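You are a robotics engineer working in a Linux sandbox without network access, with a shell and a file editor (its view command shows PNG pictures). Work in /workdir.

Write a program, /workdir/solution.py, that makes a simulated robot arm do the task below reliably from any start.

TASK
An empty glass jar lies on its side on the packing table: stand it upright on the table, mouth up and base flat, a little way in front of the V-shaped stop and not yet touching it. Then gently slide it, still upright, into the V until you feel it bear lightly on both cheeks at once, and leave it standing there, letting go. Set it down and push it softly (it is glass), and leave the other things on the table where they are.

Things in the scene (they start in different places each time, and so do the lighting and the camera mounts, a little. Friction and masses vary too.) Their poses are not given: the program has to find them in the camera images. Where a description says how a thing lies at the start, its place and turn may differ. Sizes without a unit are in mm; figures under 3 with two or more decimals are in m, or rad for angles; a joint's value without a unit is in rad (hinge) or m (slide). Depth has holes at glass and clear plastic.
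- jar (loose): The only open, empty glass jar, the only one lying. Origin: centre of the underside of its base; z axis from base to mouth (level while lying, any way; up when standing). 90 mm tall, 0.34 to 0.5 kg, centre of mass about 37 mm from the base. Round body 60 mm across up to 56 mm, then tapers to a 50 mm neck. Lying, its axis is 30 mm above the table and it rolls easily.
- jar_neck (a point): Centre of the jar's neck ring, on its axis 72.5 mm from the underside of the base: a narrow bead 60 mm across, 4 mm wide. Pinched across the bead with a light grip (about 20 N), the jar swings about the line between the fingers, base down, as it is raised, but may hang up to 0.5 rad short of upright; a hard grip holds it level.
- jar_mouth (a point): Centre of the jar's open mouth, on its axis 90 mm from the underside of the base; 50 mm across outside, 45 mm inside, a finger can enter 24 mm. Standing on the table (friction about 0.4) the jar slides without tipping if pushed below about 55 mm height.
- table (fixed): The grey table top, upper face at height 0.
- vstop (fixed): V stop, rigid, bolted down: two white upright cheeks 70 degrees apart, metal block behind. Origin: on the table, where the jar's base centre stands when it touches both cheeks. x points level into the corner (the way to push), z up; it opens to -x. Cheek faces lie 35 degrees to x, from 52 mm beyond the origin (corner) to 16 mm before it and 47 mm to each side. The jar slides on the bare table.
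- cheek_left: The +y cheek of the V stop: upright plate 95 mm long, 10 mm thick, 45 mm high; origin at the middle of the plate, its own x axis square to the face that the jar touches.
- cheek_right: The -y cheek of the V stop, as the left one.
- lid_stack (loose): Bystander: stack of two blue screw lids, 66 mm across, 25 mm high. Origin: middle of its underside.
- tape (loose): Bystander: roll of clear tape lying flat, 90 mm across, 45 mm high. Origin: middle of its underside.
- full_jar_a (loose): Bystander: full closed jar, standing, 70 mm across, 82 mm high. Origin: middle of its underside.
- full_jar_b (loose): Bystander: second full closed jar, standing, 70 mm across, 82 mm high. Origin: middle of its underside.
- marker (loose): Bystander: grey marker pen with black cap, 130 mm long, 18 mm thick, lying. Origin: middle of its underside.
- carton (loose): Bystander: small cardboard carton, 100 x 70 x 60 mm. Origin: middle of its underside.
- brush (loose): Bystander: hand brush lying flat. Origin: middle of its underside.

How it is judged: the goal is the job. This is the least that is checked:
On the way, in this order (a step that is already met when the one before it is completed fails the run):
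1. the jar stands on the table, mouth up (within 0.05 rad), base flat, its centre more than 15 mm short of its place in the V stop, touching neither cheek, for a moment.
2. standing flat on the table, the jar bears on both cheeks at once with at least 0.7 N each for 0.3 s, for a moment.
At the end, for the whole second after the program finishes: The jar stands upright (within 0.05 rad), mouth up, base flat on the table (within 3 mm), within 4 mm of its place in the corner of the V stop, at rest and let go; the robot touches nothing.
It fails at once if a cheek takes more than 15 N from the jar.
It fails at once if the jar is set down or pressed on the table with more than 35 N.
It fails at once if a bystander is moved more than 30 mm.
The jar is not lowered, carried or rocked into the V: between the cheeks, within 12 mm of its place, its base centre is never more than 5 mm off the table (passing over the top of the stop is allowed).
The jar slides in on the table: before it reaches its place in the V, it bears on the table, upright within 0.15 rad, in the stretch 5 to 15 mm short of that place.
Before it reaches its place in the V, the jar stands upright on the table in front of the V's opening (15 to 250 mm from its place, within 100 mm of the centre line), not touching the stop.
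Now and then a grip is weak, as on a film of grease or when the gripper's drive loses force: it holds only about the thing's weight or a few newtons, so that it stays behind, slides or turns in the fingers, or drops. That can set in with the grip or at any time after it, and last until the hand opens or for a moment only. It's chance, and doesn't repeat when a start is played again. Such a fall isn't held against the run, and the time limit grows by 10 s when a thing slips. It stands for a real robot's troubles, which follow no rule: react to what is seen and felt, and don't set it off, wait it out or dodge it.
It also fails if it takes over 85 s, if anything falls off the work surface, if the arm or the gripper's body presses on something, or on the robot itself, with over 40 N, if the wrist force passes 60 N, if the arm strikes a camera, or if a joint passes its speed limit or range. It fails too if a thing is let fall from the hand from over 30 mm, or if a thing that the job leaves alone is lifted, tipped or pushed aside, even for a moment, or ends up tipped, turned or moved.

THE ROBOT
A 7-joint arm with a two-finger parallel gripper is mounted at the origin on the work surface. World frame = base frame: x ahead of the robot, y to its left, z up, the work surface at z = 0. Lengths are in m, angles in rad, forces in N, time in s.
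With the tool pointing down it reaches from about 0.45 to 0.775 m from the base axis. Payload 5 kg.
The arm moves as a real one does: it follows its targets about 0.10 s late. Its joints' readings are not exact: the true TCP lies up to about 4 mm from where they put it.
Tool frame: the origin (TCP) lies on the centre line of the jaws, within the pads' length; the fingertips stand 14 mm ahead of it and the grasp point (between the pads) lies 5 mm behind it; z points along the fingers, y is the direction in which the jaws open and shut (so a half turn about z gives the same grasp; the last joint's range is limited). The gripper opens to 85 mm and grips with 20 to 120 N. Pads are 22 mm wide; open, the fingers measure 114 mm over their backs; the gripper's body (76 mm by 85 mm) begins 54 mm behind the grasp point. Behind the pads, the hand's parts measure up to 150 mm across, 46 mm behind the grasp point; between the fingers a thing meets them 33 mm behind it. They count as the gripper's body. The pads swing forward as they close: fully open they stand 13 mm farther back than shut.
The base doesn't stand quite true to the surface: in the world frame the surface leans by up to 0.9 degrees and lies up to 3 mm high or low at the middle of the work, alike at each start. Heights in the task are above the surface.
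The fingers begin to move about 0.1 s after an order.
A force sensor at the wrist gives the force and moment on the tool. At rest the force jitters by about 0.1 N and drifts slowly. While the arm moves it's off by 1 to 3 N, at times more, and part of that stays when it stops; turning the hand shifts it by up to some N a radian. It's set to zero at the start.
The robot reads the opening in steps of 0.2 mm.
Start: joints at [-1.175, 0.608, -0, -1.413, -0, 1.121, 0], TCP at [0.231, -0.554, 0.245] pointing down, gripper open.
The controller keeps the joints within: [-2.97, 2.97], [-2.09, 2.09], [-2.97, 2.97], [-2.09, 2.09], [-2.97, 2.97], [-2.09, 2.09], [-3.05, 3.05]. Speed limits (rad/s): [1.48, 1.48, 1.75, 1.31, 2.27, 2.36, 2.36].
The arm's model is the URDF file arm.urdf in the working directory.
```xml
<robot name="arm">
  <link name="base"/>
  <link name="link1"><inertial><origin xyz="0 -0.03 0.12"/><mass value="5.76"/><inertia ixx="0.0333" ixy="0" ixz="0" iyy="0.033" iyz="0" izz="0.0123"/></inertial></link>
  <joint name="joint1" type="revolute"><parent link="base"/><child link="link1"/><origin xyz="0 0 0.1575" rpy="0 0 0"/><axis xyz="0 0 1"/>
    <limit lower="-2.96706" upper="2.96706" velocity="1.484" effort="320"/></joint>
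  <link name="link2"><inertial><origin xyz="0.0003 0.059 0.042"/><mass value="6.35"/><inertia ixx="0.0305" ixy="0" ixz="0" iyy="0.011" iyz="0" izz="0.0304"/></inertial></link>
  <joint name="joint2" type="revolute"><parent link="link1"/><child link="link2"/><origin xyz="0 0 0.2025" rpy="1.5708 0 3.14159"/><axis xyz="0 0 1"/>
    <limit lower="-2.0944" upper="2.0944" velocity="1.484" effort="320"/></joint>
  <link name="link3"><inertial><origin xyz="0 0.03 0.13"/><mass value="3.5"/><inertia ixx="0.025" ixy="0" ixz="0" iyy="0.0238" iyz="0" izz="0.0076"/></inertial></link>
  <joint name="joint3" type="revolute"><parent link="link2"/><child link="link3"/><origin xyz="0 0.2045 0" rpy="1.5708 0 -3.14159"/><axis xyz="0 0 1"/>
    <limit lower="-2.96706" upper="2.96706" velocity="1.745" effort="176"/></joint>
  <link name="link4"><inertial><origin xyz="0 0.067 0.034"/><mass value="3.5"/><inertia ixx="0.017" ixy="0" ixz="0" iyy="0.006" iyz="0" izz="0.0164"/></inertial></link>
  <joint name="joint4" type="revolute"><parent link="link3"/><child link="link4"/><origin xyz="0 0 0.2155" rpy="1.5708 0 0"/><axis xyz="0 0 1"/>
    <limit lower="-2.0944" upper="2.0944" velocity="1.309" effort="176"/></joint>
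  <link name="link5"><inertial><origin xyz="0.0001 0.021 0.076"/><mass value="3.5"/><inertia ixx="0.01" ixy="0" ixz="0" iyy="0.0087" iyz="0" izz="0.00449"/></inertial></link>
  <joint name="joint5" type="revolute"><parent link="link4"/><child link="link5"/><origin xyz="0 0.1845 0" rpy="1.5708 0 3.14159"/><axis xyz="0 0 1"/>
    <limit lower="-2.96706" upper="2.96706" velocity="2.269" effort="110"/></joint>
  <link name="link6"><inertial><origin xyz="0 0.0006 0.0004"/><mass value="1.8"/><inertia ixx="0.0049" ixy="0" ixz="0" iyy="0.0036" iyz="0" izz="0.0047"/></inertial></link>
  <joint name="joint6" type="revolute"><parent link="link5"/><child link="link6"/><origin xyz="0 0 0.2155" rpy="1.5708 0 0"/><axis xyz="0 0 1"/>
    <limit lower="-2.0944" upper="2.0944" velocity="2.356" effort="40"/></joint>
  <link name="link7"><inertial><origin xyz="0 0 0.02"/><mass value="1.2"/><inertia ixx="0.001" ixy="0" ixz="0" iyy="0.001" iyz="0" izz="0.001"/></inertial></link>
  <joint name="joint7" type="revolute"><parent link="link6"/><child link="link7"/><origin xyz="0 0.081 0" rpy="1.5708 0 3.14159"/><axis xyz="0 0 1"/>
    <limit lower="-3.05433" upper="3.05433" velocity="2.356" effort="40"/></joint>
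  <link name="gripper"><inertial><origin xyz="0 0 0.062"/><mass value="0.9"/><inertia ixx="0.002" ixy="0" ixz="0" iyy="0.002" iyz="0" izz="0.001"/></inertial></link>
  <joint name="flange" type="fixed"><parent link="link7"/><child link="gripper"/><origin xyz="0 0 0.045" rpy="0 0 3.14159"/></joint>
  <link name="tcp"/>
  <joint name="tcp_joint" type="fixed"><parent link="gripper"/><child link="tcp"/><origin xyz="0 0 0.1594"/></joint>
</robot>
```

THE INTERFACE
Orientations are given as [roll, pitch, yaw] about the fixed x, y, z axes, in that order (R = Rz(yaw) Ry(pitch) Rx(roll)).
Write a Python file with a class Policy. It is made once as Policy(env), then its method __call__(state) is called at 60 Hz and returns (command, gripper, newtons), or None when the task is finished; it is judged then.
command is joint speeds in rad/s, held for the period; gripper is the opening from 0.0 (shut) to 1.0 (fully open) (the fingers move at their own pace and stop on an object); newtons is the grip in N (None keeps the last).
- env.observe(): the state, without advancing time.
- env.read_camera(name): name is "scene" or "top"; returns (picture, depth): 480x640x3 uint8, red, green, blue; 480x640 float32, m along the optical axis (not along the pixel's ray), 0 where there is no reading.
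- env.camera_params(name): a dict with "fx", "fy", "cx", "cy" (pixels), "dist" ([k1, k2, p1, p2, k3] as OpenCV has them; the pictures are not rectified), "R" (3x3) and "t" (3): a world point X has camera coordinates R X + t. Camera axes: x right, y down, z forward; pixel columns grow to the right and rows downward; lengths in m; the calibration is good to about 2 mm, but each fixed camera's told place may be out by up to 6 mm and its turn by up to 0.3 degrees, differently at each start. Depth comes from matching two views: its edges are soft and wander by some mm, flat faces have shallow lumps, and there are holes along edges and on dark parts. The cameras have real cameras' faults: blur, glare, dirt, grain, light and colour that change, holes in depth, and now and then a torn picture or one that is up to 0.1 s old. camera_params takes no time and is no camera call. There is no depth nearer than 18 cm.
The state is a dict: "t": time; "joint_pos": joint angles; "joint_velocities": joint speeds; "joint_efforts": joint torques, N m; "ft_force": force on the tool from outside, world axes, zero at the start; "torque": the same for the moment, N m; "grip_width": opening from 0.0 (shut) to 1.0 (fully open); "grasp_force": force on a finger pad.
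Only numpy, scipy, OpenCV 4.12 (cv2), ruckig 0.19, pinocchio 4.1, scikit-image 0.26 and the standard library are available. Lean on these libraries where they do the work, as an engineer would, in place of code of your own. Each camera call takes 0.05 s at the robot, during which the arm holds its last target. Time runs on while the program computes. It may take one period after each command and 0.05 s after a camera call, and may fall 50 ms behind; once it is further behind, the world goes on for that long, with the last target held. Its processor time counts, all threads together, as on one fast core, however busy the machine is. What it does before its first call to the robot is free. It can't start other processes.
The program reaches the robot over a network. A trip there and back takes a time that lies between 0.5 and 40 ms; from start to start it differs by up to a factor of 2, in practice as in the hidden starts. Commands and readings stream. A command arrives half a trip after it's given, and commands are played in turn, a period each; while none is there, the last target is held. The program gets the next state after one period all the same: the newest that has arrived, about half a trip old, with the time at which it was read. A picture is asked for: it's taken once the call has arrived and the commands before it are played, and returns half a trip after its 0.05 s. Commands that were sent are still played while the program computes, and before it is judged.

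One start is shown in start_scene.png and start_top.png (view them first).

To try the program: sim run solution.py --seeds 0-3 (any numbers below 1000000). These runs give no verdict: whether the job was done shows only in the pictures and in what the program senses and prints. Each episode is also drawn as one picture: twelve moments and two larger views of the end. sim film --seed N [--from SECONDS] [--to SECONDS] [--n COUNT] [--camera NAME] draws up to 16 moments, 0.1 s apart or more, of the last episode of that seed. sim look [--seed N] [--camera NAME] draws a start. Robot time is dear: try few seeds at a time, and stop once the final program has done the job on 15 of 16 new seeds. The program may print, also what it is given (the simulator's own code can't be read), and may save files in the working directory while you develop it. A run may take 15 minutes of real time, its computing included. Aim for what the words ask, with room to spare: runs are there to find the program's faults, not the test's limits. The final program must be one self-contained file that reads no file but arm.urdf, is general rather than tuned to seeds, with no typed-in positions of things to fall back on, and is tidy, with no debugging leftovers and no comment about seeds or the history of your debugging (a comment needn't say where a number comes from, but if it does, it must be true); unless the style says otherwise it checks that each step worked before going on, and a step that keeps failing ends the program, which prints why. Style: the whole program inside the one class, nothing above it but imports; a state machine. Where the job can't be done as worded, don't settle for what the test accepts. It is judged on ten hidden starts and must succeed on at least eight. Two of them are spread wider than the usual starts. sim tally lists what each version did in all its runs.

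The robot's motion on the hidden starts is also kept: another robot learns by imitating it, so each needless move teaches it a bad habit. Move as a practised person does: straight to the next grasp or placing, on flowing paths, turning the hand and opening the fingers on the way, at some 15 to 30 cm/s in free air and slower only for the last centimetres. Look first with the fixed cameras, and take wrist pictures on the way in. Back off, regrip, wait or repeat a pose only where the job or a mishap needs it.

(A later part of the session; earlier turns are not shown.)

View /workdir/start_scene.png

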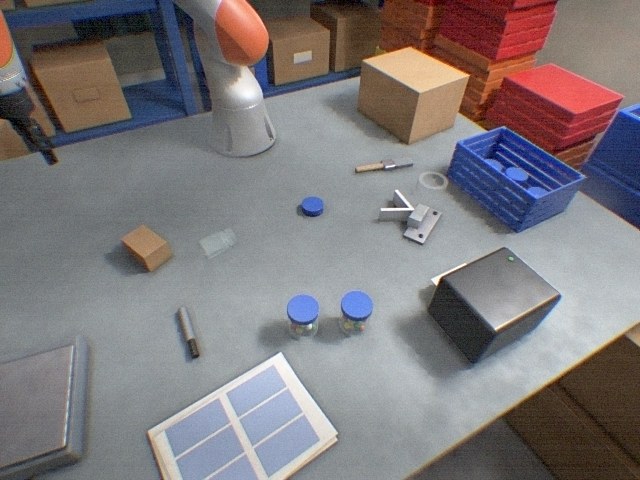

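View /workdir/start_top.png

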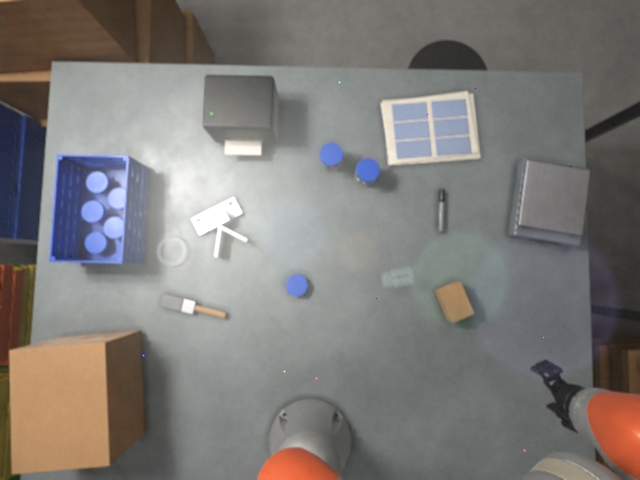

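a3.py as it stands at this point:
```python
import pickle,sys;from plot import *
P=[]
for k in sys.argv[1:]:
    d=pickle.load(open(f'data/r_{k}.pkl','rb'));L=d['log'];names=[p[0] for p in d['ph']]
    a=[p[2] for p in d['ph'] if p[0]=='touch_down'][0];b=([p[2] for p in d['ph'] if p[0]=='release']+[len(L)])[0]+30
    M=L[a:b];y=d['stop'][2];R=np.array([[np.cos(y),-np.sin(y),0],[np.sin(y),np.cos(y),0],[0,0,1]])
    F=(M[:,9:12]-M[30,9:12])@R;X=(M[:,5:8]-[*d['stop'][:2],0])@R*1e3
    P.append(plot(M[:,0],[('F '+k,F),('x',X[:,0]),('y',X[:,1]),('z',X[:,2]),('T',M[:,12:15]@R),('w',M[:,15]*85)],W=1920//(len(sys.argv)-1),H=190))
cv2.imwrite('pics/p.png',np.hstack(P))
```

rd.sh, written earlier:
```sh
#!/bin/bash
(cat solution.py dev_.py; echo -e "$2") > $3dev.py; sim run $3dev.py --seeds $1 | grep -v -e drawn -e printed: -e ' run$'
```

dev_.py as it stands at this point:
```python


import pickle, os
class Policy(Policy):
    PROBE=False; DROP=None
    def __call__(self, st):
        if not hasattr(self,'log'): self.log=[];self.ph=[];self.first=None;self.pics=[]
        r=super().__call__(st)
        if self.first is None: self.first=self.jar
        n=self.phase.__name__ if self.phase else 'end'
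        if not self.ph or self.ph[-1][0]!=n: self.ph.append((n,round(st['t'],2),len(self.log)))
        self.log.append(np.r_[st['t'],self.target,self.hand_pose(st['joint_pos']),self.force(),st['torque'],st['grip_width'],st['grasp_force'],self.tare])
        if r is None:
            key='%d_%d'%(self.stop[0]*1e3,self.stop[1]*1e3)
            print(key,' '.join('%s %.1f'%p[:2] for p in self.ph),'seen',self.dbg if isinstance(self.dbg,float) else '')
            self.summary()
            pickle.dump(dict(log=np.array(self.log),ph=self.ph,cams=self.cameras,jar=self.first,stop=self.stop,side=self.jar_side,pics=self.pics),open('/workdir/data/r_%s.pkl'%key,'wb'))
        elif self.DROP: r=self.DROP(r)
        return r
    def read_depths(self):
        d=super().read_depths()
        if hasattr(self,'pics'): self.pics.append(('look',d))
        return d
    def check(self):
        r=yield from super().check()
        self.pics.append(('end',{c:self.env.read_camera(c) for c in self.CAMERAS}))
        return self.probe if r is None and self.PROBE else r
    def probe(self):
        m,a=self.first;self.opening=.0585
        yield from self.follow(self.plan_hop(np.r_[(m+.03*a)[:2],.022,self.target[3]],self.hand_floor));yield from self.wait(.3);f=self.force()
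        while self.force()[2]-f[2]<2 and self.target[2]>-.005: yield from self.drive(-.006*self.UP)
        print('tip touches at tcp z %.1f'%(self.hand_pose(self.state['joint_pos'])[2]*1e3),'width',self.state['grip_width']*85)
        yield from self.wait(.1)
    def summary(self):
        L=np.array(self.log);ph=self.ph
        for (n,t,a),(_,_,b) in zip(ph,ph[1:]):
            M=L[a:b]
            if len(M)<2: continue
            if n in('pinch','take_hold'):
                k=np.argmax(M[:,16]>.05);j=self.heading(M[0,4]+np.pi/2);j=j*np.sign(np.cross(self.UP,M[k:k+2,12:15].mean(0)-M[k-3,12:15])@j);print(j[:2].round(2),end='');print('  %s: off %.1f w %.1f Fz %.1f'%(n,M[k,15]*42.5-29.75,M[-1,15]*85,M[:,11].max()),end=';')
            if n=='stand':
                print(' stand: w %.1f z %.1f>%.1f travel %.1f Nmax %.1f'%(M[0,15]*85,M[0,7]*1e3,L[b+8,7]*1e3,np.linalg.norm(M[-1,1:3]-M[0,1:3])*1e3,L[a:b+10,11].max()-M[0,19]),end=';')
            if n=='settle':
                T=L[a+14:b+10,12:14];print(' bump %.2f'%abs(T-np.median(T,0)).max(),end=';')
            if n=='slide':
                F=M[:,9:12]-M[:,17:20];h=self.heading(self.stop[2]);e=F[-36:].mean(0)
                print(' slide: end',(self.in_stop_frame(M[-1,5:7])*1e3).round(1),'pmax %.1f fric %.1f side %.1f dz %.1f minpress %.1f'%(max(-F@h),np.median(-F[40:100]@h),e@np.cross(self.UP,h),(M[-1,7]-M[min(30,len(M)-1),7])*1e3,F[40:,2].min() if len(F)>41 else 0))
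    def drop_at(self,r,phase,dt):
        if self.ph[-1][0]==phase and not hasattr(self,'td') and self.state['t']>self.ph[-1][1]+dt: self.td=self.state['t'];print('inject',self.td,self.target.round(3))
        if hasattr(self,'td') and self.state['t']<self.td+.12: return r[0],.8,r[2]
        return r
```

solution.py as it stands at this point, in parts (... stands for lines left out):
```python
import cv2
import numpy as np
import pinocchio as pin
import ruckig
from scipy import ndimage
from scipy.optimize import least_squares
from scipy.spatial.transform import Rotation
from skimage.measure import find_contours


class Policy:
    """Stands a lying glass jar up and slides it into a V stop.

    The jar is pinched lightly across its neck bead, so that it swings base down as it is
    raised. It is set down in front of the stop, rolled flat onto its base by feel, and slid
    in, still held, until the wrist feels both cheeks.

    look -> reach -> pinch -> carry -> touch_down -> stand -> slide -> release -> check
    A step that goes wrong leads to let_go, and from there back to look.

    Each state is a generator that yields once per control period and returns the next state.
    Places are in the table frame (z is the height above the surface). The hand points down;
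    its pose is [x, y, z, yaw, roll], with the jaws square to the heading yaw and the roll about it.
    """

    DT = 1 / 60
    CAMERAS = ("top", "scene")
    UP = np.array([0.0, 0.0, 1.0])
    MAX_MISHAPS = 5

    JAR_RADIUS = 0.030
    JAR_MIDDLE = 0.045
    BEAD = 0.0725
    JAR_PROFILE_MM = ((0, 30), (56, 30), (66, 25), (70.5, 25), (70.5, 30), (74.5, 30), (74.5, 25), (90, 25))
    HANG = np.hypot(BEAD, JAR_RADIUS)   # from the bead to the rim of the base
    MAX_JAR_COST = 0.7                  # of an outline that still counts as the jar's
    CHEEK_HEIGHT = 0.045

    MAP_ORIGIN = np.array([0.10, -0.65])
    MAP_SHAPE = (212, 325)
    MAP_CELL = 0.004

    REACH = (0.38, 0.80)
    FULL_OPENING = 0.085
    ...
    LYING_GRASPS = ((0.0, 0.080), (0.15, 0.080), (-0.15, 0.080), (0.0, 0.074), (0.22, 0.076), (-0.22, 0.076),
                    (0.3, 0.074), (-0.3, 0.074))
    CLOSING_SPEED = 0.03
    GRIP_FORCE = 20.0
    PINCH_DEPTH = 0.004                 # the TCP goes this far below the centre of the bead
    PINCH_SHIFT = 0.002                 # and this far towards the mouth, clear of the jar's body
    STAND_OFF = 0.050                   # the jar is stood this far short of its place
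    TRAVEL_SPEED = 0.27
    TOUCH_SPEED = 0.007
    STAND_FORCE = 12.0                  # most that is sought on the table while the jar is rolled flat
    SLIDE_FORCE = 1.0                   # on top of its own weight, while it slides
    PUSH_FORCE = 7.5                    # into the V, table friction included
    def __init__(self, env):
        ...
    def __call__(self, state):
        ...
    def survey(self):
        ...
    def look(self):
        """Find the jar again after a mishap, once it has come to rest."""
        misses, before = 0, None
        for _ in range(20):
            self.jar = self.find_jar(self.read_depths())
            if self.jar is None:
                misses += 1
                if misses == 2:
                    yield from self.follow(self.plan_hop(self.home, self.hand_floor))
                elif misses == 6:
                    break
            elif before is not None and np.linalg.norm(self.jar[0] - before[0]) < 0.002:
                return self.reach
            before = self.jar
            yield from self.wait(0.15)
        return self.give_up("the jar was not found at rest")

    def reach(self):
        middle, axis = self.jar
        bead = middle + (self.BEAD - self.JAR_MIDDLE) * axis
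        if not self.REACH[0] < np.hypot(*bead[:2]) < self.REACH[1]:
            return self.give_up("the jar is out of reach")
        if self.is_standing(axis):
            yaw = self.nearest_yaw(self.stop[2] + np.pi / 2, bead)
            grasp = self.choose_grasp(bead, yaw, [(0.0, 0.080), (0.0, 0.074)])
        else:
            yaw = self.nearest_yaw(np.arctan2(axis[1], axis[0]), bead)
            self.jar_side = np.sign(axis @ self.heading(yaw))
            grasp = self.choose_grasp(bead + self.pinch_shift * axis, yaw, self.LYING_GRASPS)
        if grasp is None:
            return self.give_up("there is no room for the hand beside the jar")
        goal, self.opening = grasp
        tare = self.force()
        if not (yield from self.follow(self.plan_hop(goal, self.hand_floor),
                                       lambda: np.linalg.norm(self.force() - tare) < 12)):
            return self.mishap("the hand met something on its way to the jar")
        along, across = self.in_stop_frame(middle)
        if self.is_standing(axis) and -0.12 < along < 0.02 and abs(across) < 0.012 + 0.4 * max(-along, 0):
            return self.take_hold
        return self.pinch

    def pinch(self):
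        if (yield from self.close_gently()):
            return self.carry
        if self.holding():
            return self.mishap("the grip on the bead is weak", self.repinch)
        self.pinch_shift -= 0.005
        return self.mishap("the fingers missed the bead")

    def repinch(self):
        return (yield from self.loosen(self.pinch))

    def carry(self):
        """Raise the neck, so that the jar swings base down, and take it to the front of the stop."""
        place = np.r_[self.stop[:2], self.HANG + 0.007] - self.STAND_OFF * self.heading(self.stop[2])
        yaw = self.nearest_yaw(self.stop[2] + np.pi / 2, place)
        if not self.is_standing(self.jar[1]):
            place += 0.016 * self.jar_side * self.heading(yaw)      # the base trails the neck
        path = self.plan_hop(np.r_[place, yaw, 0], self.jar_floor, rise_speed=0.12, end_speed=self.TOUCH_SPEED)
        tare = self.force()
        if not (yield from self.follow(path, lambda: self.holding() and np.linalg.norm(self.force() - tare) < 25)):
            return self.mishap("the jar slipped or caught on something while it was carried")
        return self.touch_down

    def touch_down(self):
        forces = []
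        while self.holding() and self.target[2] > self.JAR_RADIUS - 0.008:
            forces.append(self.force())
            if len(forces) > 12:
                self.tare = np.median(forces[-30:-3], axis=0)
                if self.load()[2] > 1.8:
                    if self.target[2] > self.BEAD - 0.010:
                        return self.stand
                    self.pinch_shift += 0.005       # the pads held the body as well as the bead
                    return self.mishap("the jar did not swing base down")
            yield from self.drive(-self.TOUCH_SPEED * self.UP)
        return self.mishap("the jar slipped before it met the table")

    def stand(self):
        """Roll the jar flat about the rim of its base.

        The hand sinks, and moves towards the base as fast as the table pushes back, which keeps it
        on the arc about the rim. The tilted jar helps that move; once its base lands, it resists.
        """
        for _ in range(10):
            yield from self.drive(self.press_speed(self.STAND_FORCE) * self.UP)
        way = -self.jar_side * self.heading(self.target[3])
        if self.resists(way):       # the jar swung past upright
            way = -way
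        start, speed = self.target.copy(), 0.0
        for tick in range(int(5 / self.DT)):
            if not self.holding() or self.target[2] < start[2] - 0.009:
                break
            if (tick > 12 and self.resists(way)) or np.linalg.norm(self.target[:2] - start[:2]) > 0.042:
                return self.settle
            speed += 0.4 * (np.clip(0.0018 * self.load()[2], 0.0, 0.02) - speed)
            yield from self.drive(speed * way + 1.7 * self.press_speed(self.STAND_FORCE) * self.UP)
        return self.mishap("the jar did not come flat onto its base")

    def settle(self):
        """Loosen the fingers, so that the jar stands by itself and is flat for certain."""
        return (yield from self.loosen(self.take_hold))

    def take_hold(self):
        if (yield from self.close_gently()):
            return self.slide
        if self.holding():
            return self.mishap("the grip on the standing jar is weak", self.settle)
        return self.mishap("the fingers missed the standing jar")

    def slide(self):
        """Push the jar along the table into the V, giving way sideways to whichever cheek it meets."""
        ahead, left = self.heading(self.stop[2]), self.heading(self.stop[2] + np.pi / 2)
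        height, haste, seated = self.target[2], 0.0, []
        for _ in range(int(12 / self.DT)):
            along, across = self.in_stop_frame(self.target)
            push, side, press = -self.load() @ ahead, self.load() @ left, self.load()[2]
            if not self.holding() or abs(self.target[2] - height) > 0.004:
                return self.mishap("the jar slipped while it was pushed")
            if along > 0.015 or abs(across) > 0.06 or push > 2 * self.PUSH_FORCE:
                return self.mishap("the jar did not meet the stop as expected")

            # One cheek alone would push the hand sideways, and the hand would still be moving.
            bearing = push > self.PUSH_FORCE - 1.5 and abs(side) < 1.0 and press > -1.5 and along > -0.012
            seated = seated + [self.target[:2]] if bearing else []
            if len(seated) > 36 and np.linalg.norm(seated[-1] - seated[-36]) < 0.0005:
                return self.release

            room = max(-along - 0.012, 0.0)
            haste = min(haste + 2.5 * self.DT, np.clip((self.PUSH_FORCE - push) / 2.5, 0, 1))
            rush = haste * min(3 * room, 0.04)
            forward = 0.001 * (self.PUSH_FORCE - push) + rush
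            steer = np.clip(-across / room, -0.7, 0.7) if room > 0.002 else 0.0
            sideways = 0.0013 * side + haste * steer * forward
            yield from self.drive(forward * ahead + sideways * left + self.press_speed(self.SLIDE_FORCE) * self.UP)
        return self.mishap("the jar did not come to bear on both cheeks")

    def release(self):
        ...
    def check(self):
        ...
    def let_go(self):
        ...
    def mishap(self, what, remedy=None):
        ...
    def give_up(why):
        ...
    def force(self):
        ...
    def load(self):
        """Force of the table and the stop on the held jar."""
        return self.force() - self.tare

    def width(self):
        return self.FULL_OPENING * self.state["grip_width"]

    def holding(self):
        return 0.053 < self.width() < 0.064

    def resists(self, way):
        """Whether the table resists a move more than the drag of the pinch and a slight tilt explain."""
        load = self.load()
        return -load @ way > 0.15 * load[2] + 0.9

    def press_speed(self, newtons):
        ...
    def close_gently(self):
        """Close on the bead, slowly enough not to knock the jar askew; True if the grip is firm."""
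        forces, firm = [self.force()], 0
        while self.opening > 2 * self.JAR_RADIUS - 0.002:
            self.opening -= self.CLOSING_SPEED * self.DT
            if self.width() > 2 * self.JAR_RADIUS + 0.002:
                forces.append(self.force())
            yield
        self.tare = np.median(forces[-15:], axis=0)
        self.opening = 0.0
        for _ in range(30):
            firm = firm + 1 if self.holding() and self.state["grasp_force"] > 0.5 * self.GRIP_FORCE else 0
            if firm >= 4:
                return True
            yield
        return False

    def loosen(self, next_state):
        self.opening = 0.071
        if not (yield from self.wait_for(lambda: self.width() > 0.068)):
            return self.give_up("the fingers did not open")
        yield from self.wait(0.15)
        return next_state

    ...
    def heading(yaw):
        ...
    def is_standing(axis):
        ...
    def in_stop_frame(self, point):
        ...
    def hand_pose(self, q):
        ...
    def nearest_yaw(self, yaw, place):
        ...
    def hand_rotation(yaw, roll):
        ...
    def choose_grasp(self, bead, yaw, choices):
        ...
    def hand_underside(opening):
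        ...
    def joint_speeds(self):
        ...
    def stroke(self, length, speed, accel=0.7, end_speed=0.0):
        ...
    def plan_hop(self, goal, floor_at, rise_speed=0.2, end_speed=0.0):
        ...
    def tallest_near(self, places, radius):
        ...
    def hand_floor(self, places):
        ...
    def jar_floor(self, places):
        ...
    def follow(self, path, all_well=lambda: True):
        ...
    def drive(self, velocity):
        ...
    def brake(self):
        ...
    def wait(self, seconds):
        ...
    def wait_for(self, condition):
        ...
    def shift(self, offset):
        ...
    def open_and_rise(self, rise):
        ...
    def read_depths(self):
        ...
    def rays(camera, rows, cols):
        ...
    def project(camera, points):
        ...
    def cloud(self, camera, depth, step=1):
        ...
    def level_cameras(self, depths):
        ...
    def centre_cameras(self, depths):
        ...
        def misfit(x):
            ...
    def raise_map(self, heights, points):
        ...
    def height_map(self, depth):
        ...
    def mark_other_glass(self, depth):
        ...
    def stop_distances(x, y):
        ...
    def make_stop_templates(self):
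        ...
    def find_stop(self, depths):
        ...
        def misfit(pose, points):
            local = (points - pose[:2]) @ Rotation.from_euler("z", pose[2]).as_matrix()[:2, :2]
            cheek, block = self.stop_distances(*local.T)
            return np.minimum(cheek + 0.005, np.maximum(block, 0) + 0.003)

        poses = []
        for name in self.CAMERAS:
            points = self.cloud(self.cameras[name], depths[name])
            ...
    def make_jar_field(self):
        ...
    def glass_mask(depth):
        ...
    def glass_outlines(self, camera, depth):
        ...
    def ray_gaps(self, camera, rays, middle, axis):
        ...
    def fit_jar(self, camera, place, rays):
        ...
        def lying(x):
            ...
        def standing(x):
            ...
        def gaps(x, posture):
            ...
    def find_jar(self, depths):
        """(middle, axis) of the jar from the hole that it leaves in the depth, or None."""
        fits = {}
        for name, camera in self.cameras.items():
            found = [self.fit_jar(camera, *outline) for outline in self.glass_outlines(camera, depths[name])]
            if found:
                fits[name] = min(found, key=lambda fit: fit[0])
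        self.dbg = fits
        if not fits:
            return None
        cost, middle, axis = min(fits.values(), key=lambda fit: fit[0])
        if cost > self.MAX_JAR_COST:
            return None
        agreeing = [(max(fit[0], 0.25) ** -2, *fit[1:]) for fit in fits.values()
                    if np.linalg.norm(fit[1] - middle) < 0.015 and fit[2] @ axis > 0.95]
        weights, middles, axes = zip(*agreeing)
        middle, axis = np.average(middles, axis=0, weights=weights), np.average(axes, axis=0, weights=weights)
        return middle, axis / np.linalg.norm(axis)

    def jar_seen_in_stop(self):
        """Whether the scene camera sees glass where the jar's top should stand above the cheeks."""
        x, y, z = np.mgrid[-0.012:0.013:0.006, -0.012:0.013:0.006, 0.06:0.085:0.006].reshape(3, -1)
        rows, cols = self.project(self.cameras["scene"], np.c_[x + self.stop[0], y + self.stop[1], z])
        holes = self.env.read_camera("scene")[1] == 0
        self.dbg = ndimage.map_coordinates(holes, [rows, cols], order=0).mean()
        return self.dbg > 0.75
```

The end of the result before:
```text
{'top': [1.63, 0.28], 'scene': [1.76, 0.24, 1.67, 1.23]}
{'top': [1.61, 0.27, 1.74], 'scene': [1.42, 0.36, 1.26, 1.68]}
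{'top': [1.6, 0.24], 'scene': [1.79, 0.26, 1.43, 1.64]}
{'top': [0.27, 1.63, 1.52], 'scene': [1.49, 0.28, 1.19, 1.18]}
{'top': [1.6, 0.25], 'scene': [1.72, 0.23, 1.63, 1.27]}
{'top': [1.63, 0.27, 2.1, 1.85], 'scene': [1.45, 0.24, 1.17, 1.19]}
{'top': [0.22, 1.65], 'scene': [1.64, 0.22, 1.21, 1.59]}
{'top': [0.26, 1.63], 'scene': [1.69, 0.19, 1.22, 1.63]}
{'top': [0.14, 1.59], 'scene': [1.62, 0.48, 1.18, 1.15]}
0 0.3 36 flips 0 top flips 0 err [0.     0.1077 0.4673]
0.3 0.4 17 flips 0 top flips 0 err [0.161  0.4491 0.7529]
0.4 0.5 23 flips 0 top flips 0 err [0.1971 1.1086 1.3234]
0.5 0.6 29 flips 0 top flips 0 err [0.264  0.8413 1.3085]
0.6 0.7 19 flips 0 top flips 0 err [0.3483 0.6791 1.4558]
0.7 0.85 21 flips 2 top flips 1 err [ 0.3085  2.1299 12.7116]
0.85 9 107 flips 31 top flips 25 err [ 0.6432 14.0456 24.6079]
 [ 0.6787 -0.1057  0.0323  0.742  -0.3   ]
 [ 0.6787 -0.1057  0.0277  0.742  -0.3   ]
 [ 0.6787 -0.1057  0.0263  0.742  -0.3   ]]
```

```bash
cd /workdir; python3 - <<'E'
exec(open('ed.py').read())
rep("""        if cost > self.MAX_JAR_COST:
            return None
""","")
rep("        weights, middles, axes =","""        if cost > (0.7 if len(agreeing) == 1 else 1.0):     # other clear things cost more than 1.1
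            return None
        weights, middles, axes =""")
sub("    MAX_JAR_COST","    CHEEK_HEIGHT","")
save()
s=open('dev_.py').read()
rep("self.target,self.hand_pose(st['joint_pos'])","self.target[:4],self.hand_pose(st['joint_pos'])[:4]")
open('dev_.py','w').write(s)
E
./rd.sh 9 "" a & ./rd.sh 10 "Policy.DROP=lambda s,r:s.drop_at(r,'carry',1.6)" b > o2 & ./rd.sh 11 "Policy.DROP=lambda s,r:s.drop_at(r,'carry',.45)" c > o3 & ./rd.sh 12 "Policy.DROP=lambda s,r:s.drop_at(r,'touch_down',.1)" d > o4; wait; cat o2 o3 o4; ls -t pics | head -4
```

```text
seed 9: ran (18.07 s, 0.23 s of it while the program computed)
  peaks (forces smoothed over 0.04 s; joint_speed as a share of its limit): {'wrist_N': 11.48, 'joint_speed': 0.66}
    done: the jar stands in the V stop
    664_168 reach 0.0 pinch 4.2 carry 4.9 touch_down 7.2 stand 8.4 settle 9.7 take_hold 10.1 slide 10.7 release 15.5 end 16.6 seen 0.984
    [ 0.68 -0.74]  pinch: off 1.5 w 58.3 Fz 5.6; stand: w 58.0 z 77.8>74.8 travel 14.6 Nmax 16.3; bump 0.01;[-0.83 -0.56]  take_hold: off 1.5 w 58.3 Fz 11.2; slide: end [-0.4 -1.4] pmax 8.0 fric 2.3 side 0.2 dz 0.1 minpress 0.3
seed 10: ran (25.32 s, 0.56 s of it while the program computed)
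  peaks (forces smoothed over 0.04 s; joint_speed as a share of its limit): {'wrist_N': 10.5, 'joint_speed': 0.37}
    inject 5.4833 [ 0.577 -0.114  0.136 -1.678  0.   ]
    5.7 s: the jar slipped or caught on something while it was carried; trying again
    done: the jar stands in the V stop
    571_190 reach 0.0 pinch 3.0 carry 3.9 let_go 5.7 look 7.1 reach 7.8 pinch 10.1 carry 11.0 touch_down 13.2 stand 14.6 settle 16.9 take_hold 17.2 slide 17.8 release 22.7 end 23.8 seen 0.968
    [-0.98  0.2 ]  pinch: off 0.4 w 58.3 Fz 6.6;[1.   0.06]  pinch: off 0.2 w 58.3 Fz 7.4; stand: w 58.2 z 76.9>71.4 travel 25.0 Nmax 13.8; bump 0.02;[-1.   -0.03]  take_hold: off 0.4 w 58.3 Fz 12.3; slide: end [-0.3  1.4] pmax 8.0 fric 1.8 side -0.1 dz 0.1 minpress -0.1
seed 11: ran (25.38 s, 0.53 s of it while the program computed)
  peaks (forces smoothed over 0.04 s; joint_speed as a share of its limit): {'wrist_N': 12.54, 'joint_speed': 0.57}
    inject 4.925 [ 0.54  -0.145  0.057 -0.692  0.   ]
    5.1 s: the jar slipped or caught on something while it was carried; trying again
    done: the jar stands in the V stop
    676_114 reach 0.0 pinch 3.6 carry 4.5 let_go 5.1 look 6.6 reach 7.3 pinch 9.5 carry 10.4 touch_down 13.1 stand 14.1 settle 16.7 take_hold 17.1 slide 17.7 release 22.8 end 23.9 seen 0.968
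    [-0.64 -0.77]  pinch: off 5.9 w 58.5 Fz 8.4;[-0.62 -0.78]  pinch: off 5.9 w 58.3 Fz 8.6; stand: w 58.2 z 78.8>73.9 travel 33.7 Nmax 15.4; bump 0.01;[-0.97  0.23]  take_hold: off 4.9 w 58.3 Fz 11.3; slide: end [-2.2 -8.5] pmax 8.1 fric 0.2 side 0.2 dz 0.3 minpress -0.2
seed 12: ran (18.17 s, 0.19 s of it while the program computed)
  peaks (forces smoothed over 0.04 s; joint_speed as a share of its limit): {'wrist_N': 10.37, 'joint_speed': 0.4}
    inject 7.4917 [0.571 0.223 0.085 1.353 0.   ]
    done: the jar stands in the V stop
    616_196 reach 0.0 pinch 3.8 carry 4.7 touch_down 7.4 stand 7.6 settle 8.0 take_hold 8.4 slide 8.9 release 15.6 end 16.7 seen 0.984
    [-0.37 -0.93]  pinch: off 1.2 w 58.3 Fz 5.6; stand: w 60.5 z 84.2>83.8 travel 3.7 Nmax 16.5; bump 0.01;[ 0.98 -0.22]  take_hold: off -0.0 w 58.0 Fz 13.3; slide: end [0.7 8. ] pmax 7.8 fric 1.8 side -0.1 dz 0.1 minpress 0.1
film_35_11.png
film_36_10.png
film_38_12.png
film_37_9.png
```

```bash
cd /workdir; python3 a3.py 664_168 571_190 676_114 616_196; sim film --seed 10 --from 5.2 --to 11 --n 12
```

View /workdir/pics/p.png

View /workdir/pics/film_37_9.png

```text
picture: /workdir/pics/part_1_10.png
```

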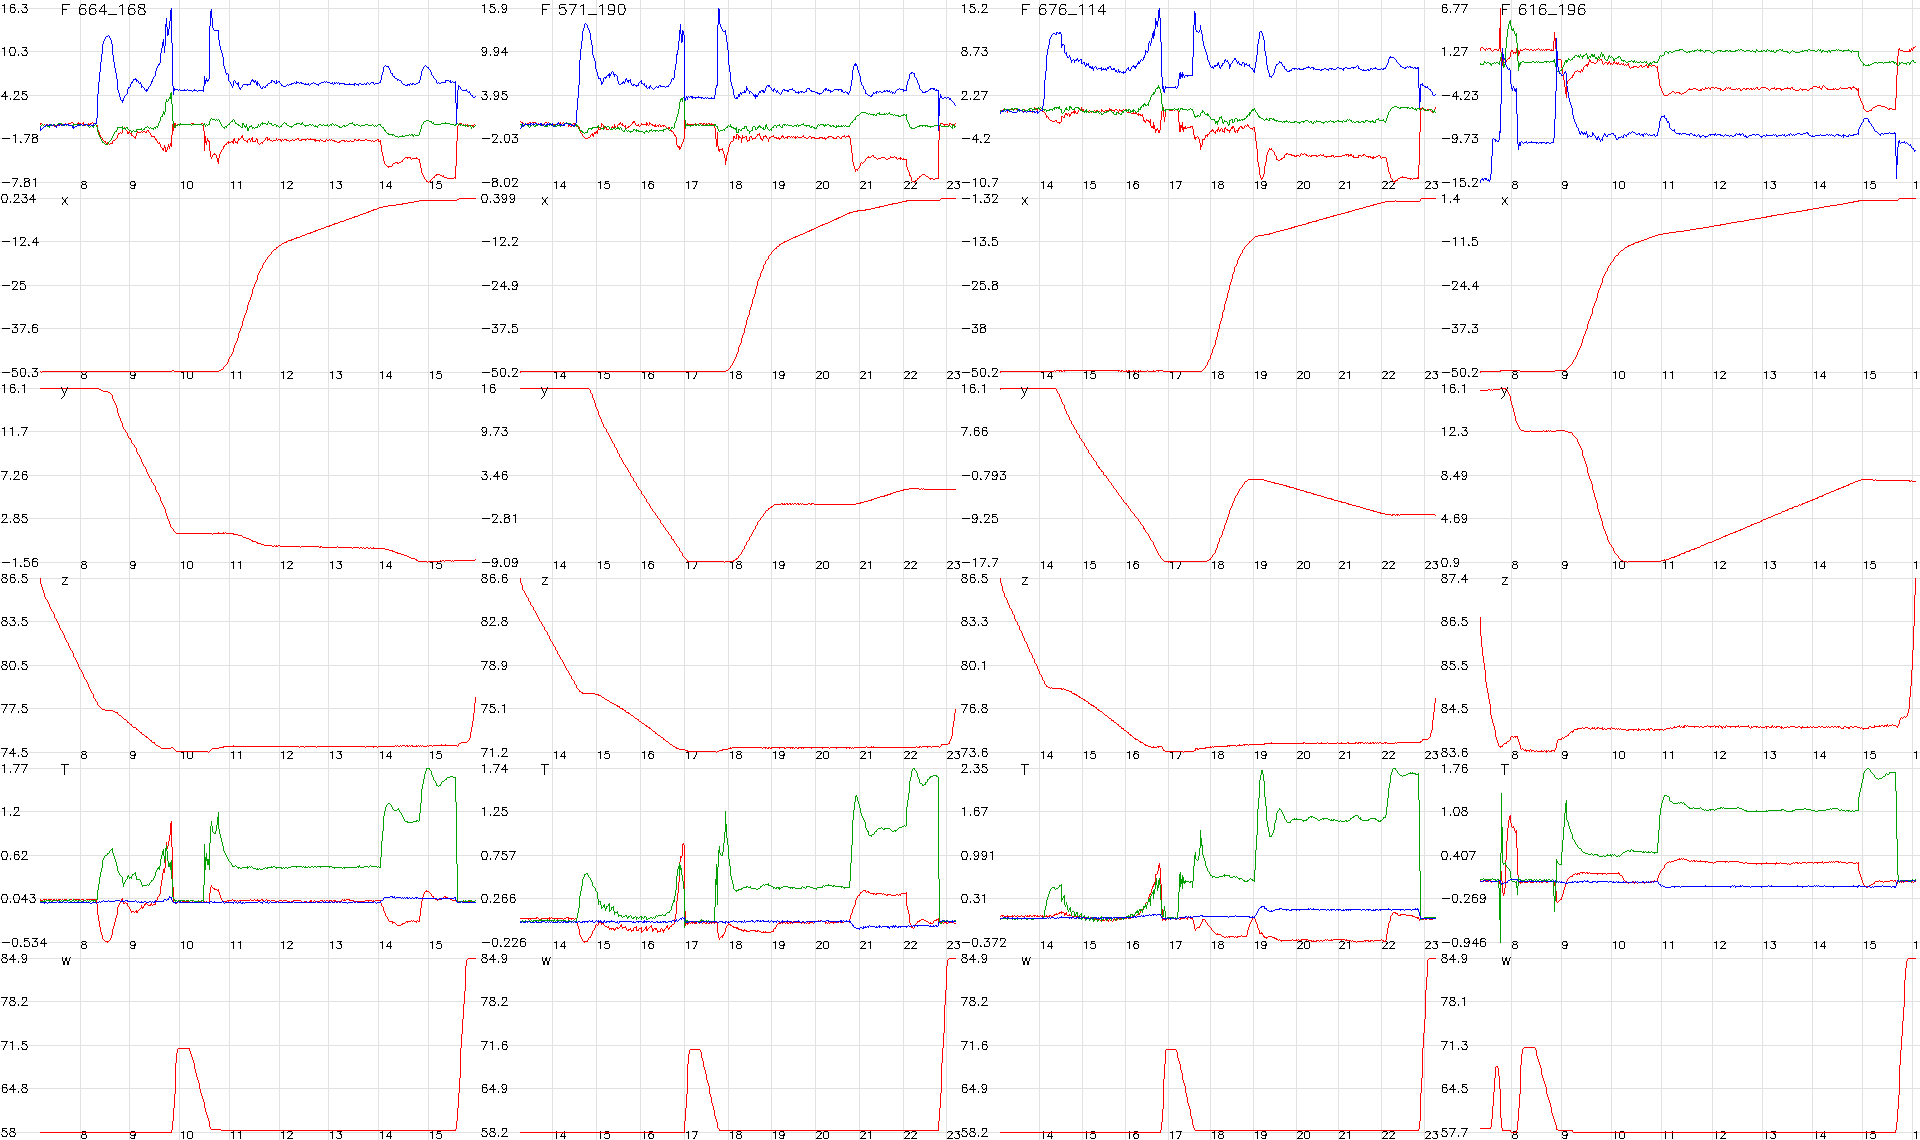

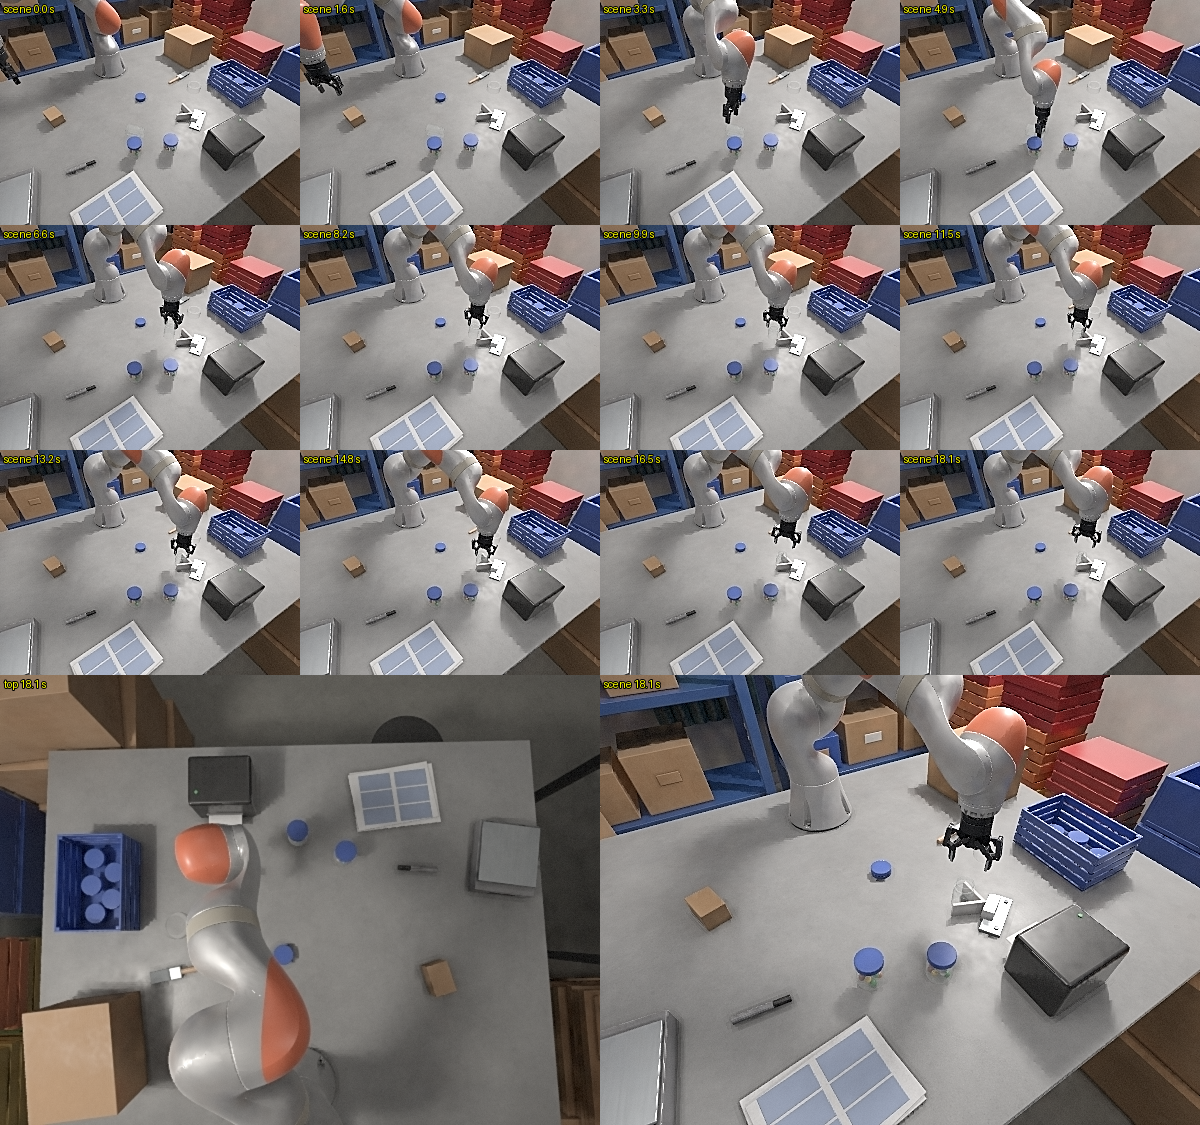

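```bash
cd /workdir; python3 - <<'E'
exec(open('ed.py').read())
sub("    def carry(self):","    def stand(self):",'''    def carry(self):
        """Raise the neck, so that the jar swings base down, and take it to the front of the stop."""
        on_bead = self.on_bead()
        sag = 0.0 if on_bead else 0.02      # a jar that slipped and was caught by its neck hangs lower
        place = np.r_[self.stop[:2], self.HANG + 0.013 + sag] - self.STAND_OFF * self.heading(self.stop[2])
        yaw = self.nearest_yaw(self.stop[2] + np.pi / 2, place)
        if not self.is_standing(self.jar[1]):
            place += 0.016 * self.jar_side * self.heading(yaw)      # the base trails the neck
        path = self.plan_hop(np.r_[place, yaw, 0], lambda places: self.jar_floor(places) + sag,
                             rise_speed=0.12, end_speed=2 * self.TOUCH_SPEED)
        self.tare = self.force()
        grip_kept = self.on_bead if on_bead else self.holding
        if (yield from self.follow(path, lambda: grip_kept() and np.linalg.norm(self.load()) < 25)):
            return self.touch_down

        slipped = not grip_kept()
        yield from self.brake()
        if not slipped:
            return self.give_up("the jar caught on something while it was carried")
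        yield from self.wait(0.2)
        if not self.holding():
            return self.mishap("the jar slipped out of the fingers")
        if self.target[2] < 0.055:      # low enough to let go
            self.pinch_shift -= 0.003
            return self.mishap("the bead slipped off the pads")
        return self.mishap("the jar slipped in the fingers", self.carry)

    def touch_down(self):
        """Lower the jar until the table takes its weight, slowest where that is expected."""
        forces = []
        while self.holding() and self.target[2] > self.JAR_RADIUS - 0.008:
            forces.append(self.force())
            if len(forces) > 5:
                self.tare = np.median(forces[-30:-2], axis=0)
                if self.load()[2] > (1.8 if len(forces) > 15 else 3.0):
                    if self.target[2] > self.BEAD - 0.010:
                        return self.stand
                    self.pinch_shift += 0.005 if self.on_bead() else -0.005     # the pads held the body, or the neck
                    return self.mishap("the jar did not swing base down")
            speed = self.TOUCH_SPEED * np.interp(self.target[2] - self.HANG, [0.002, 0.005], [1, 2])
            yield from self.drive(-speed * self.UP)
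        return self.mishap("the jar slipped before it met the table")

''')
rep('''        if self.holding():
            return self.mishap("the grip on the bead''','''        if self.on_bead():
            return self.mishap("the grip on the bead''')
rep('''        if self.holding():
            return self.mishap("the grip on the standing''','''        if self.on_bead():
            return self.mishap("the grip on the standing''')
rep("    def take_hold(self):\n","""    def take_hold(self):
        if self.target[2] > self.BEAD + 0.005:      # the jar had slid down in the fingers
            yield from self.shift((self.BEAD - self.target[2]) * self.UP)
""")
rep("""            if not self.holding() or abs(self.target[2] - height) > 0.004:
                return self.mishap("the jar slipped while it was pushed")
""","""            if not self.on_bead() or abs(self.target[2] - height) > 0.004:
                return self.mishap("the jar slipped while it was pushed", self.settle if self.holding() else None)
""")
rep("""    def holding(self):
        return 0.053 < self.width() < 0.064
""","""    def on_bead(self):
        return 0.053 < self.width() < 0.064

    def holding(self):
        \"\"\"Whether the jar is between the fingers, by its bead or by its neck.\"\"\"
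        return self.width() > 0.045
""")
rep("if self.holding() and self.state[\"grasp_force\"]","if self.on_bead() and self.state[\"grasp_force\"]")
sub("        forces, firm = [self.force()], 0\n","        self.opening = 0.0",'''        forces, firm = [], 0
        while self.opening > 2 * self.JAR_RADIUS - 0.002:
            self.opening -= self.CLOSING_SPEED * self.DT
            forces.append(self.force())
            yield
        self.tare = np.median(forces[2:13], axis=0)     # before a finger can have touched
''')
rep("self.opening = 0.071\n        if not (yield from self.wait_for(lambda: self.width() > 0.068))","self.opening = 0.073\n        if not (yield from self.wait_for(lambda: self.width() > 0.070))")
rep("-0.12 < along","-0.09 < along")
rep("before[0]) < 0.002","before[0]) < 0.0012")
rep("        self.dbg = fits\n","")
rep("""        self.dbg = ndimage.map_coordinates(holes, [rows, cols], order=0).mean()
        return self.dbg > 0.75""","""        return ndimage.map_coordinates(holes, [rows, cols], order=0).mean() > 0.75""")
rep("touch_down -> stand -> slide -> release -> check\n    A step that goes wrong leads to let_go, and from there back to look.",
"touch_down -> stand -> settle -> take_hold -> slide\n    -> release -> check. A step that goes wrong is taken up again on the spot if the jar is\n    still between the fingers; otherwise it leads through let_go and look back to reach.")
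rep("    look -> reach","    survey -> reach")
rep("and slid\n    in, still held, until","left to settle,\n    and then slid in, held by the bead, until")
save()
s=open('dev_.py').read()
rep(",'seen',self.dbg if isinstance(self.dbg,float) else ''","")
rep("self.td+.12: return r[0],.8,r[2]","self.td+dur: return r[0],op,r[2]");rep("phase,dt)","phase,dt,dur=.12,op=.8)")
s+='''    def fake(self):
        self.nf=getattr(self,'nf',0)+1
        return self.nf>3 and super().jar_seen_in_stop()
'''
open('dev_.py','w').write(s)
E
./rd.sh 13 "Policy.jar_seen_in_stop=Policy.fake" a > o1 & ./rd.sh 14 "Policy.DROP=lambda s,r:s.drop_at(r,'carry',1.5,.03,.70)" b > o2 & ./rd.sh 15 "Policy.DROP=lambda s,r:s.drop_at(r,'carry',2.0)" c > o3 & ./rd.sh 16 "Policy.DROP=lambda s,r:s.drop_at(r,'slide',2.5)" d > o4; wait; cat o1 o2 o3 o4; ls -t pics | head -4
```

```text
seed 13: ran (27.86 s, 0.79 s of it while the program computed)
  peaks (forces smoothed over 0.04 s; joint_speed as a share of its limit): {'wrist_N': 13.06, 'joint_speed': 0.32}
    17.7 s: the jar is not seen standing in the stop; trying again
    giving up: the jar was not found at rest
    604_251 reach 0.0 pinch 3.4 carry 4.3 touch_down 7.9 stand 9.2 settle 10.7 take_hold 11.1 slide 11.8 release 16.3 check 17.4 let_go 17.7 look 18.8 end 26.0
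    [-1.    0.01]  pinch: off 2.6 w 58.3 Fz 6.5; stand: w 58.2 z 77.8>73.9 travel 15.2 Nmax 17.4; bump 0.01;[-0.79  0.61]  take_hold: off 0.6 w 58.3 Fz 10.7; slide: end [-0.3  1.4] pmax 8.2 fric 1.6 side -0.0 dz -0.0 minpress 0.2
seed 14: ran (19.87 s, 0.26 s of it while the program computed)
  peaks (forces smoothed over 0.04 s; joint_speed as a share of its limit): {'wrist_N': 12.45, 'joint_speed': 0.37}
    inject 6.3333 [ 0.615  0.063  0.135 -1.674  0.   ]
    done: the jar stands in the V stop
    630_177 reach 0.0 pinch 3.9 carry 4.8 touch_down 7.3 stand 8.8 settle 11.3 take_hold 11.7 slide 12.3 release 17.2 end 18.4
    [ 0.84 -0.55]  pinch: off 1.2 w 58.3 Fz 6.5; stand: w 58.2 z 77.0>71.1 travel 28.6 Nmax 15.3; bump 0.01;[-0.98 -0.22]  take_hold: off 0.4 w 58.3 Fz 11.4; slide: end [-0.1  0.2] pmax 8.3 fric 1.9 side -0.2 dz 0.1 minpress -0.3
seed 15: ran (25.17 s, 0.51 s of it while the program computed)
  peaks (forces smoothed over 0.04 s; joint_speed as a share of its limit): {'wrist_N': 11.9, 'joint_speed': 0.39}
    inject 5.8333 [ 0.581 -0.022  0.134 -1.33   0.   ]
    6.4 s: the jar slipped out of the fingers; trying again
    done: the jar stands in the V stop
    592_232 reach 0.0 pinch 2.9 carry 3.8 let_go 6.4 look 7.9 reach 8.6 pinch 10.8 carry 11.7 touch_down 13.8 stand 15.3 settle 17.4 take_hold 17.8 slide 18.4 release 22.6 end 23.7
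    [-0.97 -0.23]  pinch: off 4.2 w 58.3 Fz 7.0;[-1.    0.07]  pinch: off 0.2 w 58.3 Fz 7.1; stand: w 58.0 z 76.7>73.0 travel 25.8 Nmax 14.9; bump 0.01;[-0.97 -0.24]  take_hold: off 4.7 w 58.3 Fz 12.1; slide: end [-0.4 -0.9] pmax 8.1 fric 1.6 side 0.0 dz -0.1 minpress 0.6
seed 16: ran (20.59 s, 0.4 s of it while the program computed)
  peaks (forces smoothed over 0.04 s; joint_speed as a share of its limit): {'wrist_N': 13.02, 'joint_speed': 0.36}
    inject 13.6917 [ 0.521  0.221  0.072 -0.895  0.   ]
    13.9 s: the jar slipped while it was pushed; trying again
    done: the jar stands in the V stop
    526_225 reach 0.0 pinch 3.5 carry 4.4 touch_down 7.2 stand 8.9 settle 10.2 take_hold 10.5 slide 11.2 settle 13.9 take_hold 14.2 slide 14.8 release 18.0 end 19.1
    [-1.   -0.01]  pinch: off 2.2 w 58.3 Fz 7.7; stand: w 58.2 z 75.2>72.2 travel 11.0 Nmax 17.4; bump 0.01;[-0.78 -0.63]  take_hold: off 0.4 w 58.5 Fz 12.9; slide: end [-7.1 -0.4] pmax 7.0 fric 2.7 side -0.0 dz 0.0 minpress -3.9
     bump 0.02;[-0.78 -0.63]  take_hold: off 1.0 w 58.3 Fz 11.1; slide: end [-0.4  1.9] pmax 7.8 fric 5.4 side -0.1 dz 0.1 minpress -0.3
film_40_13.png
film_39_15.png
film_42_16.png
film_41_14.png
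```

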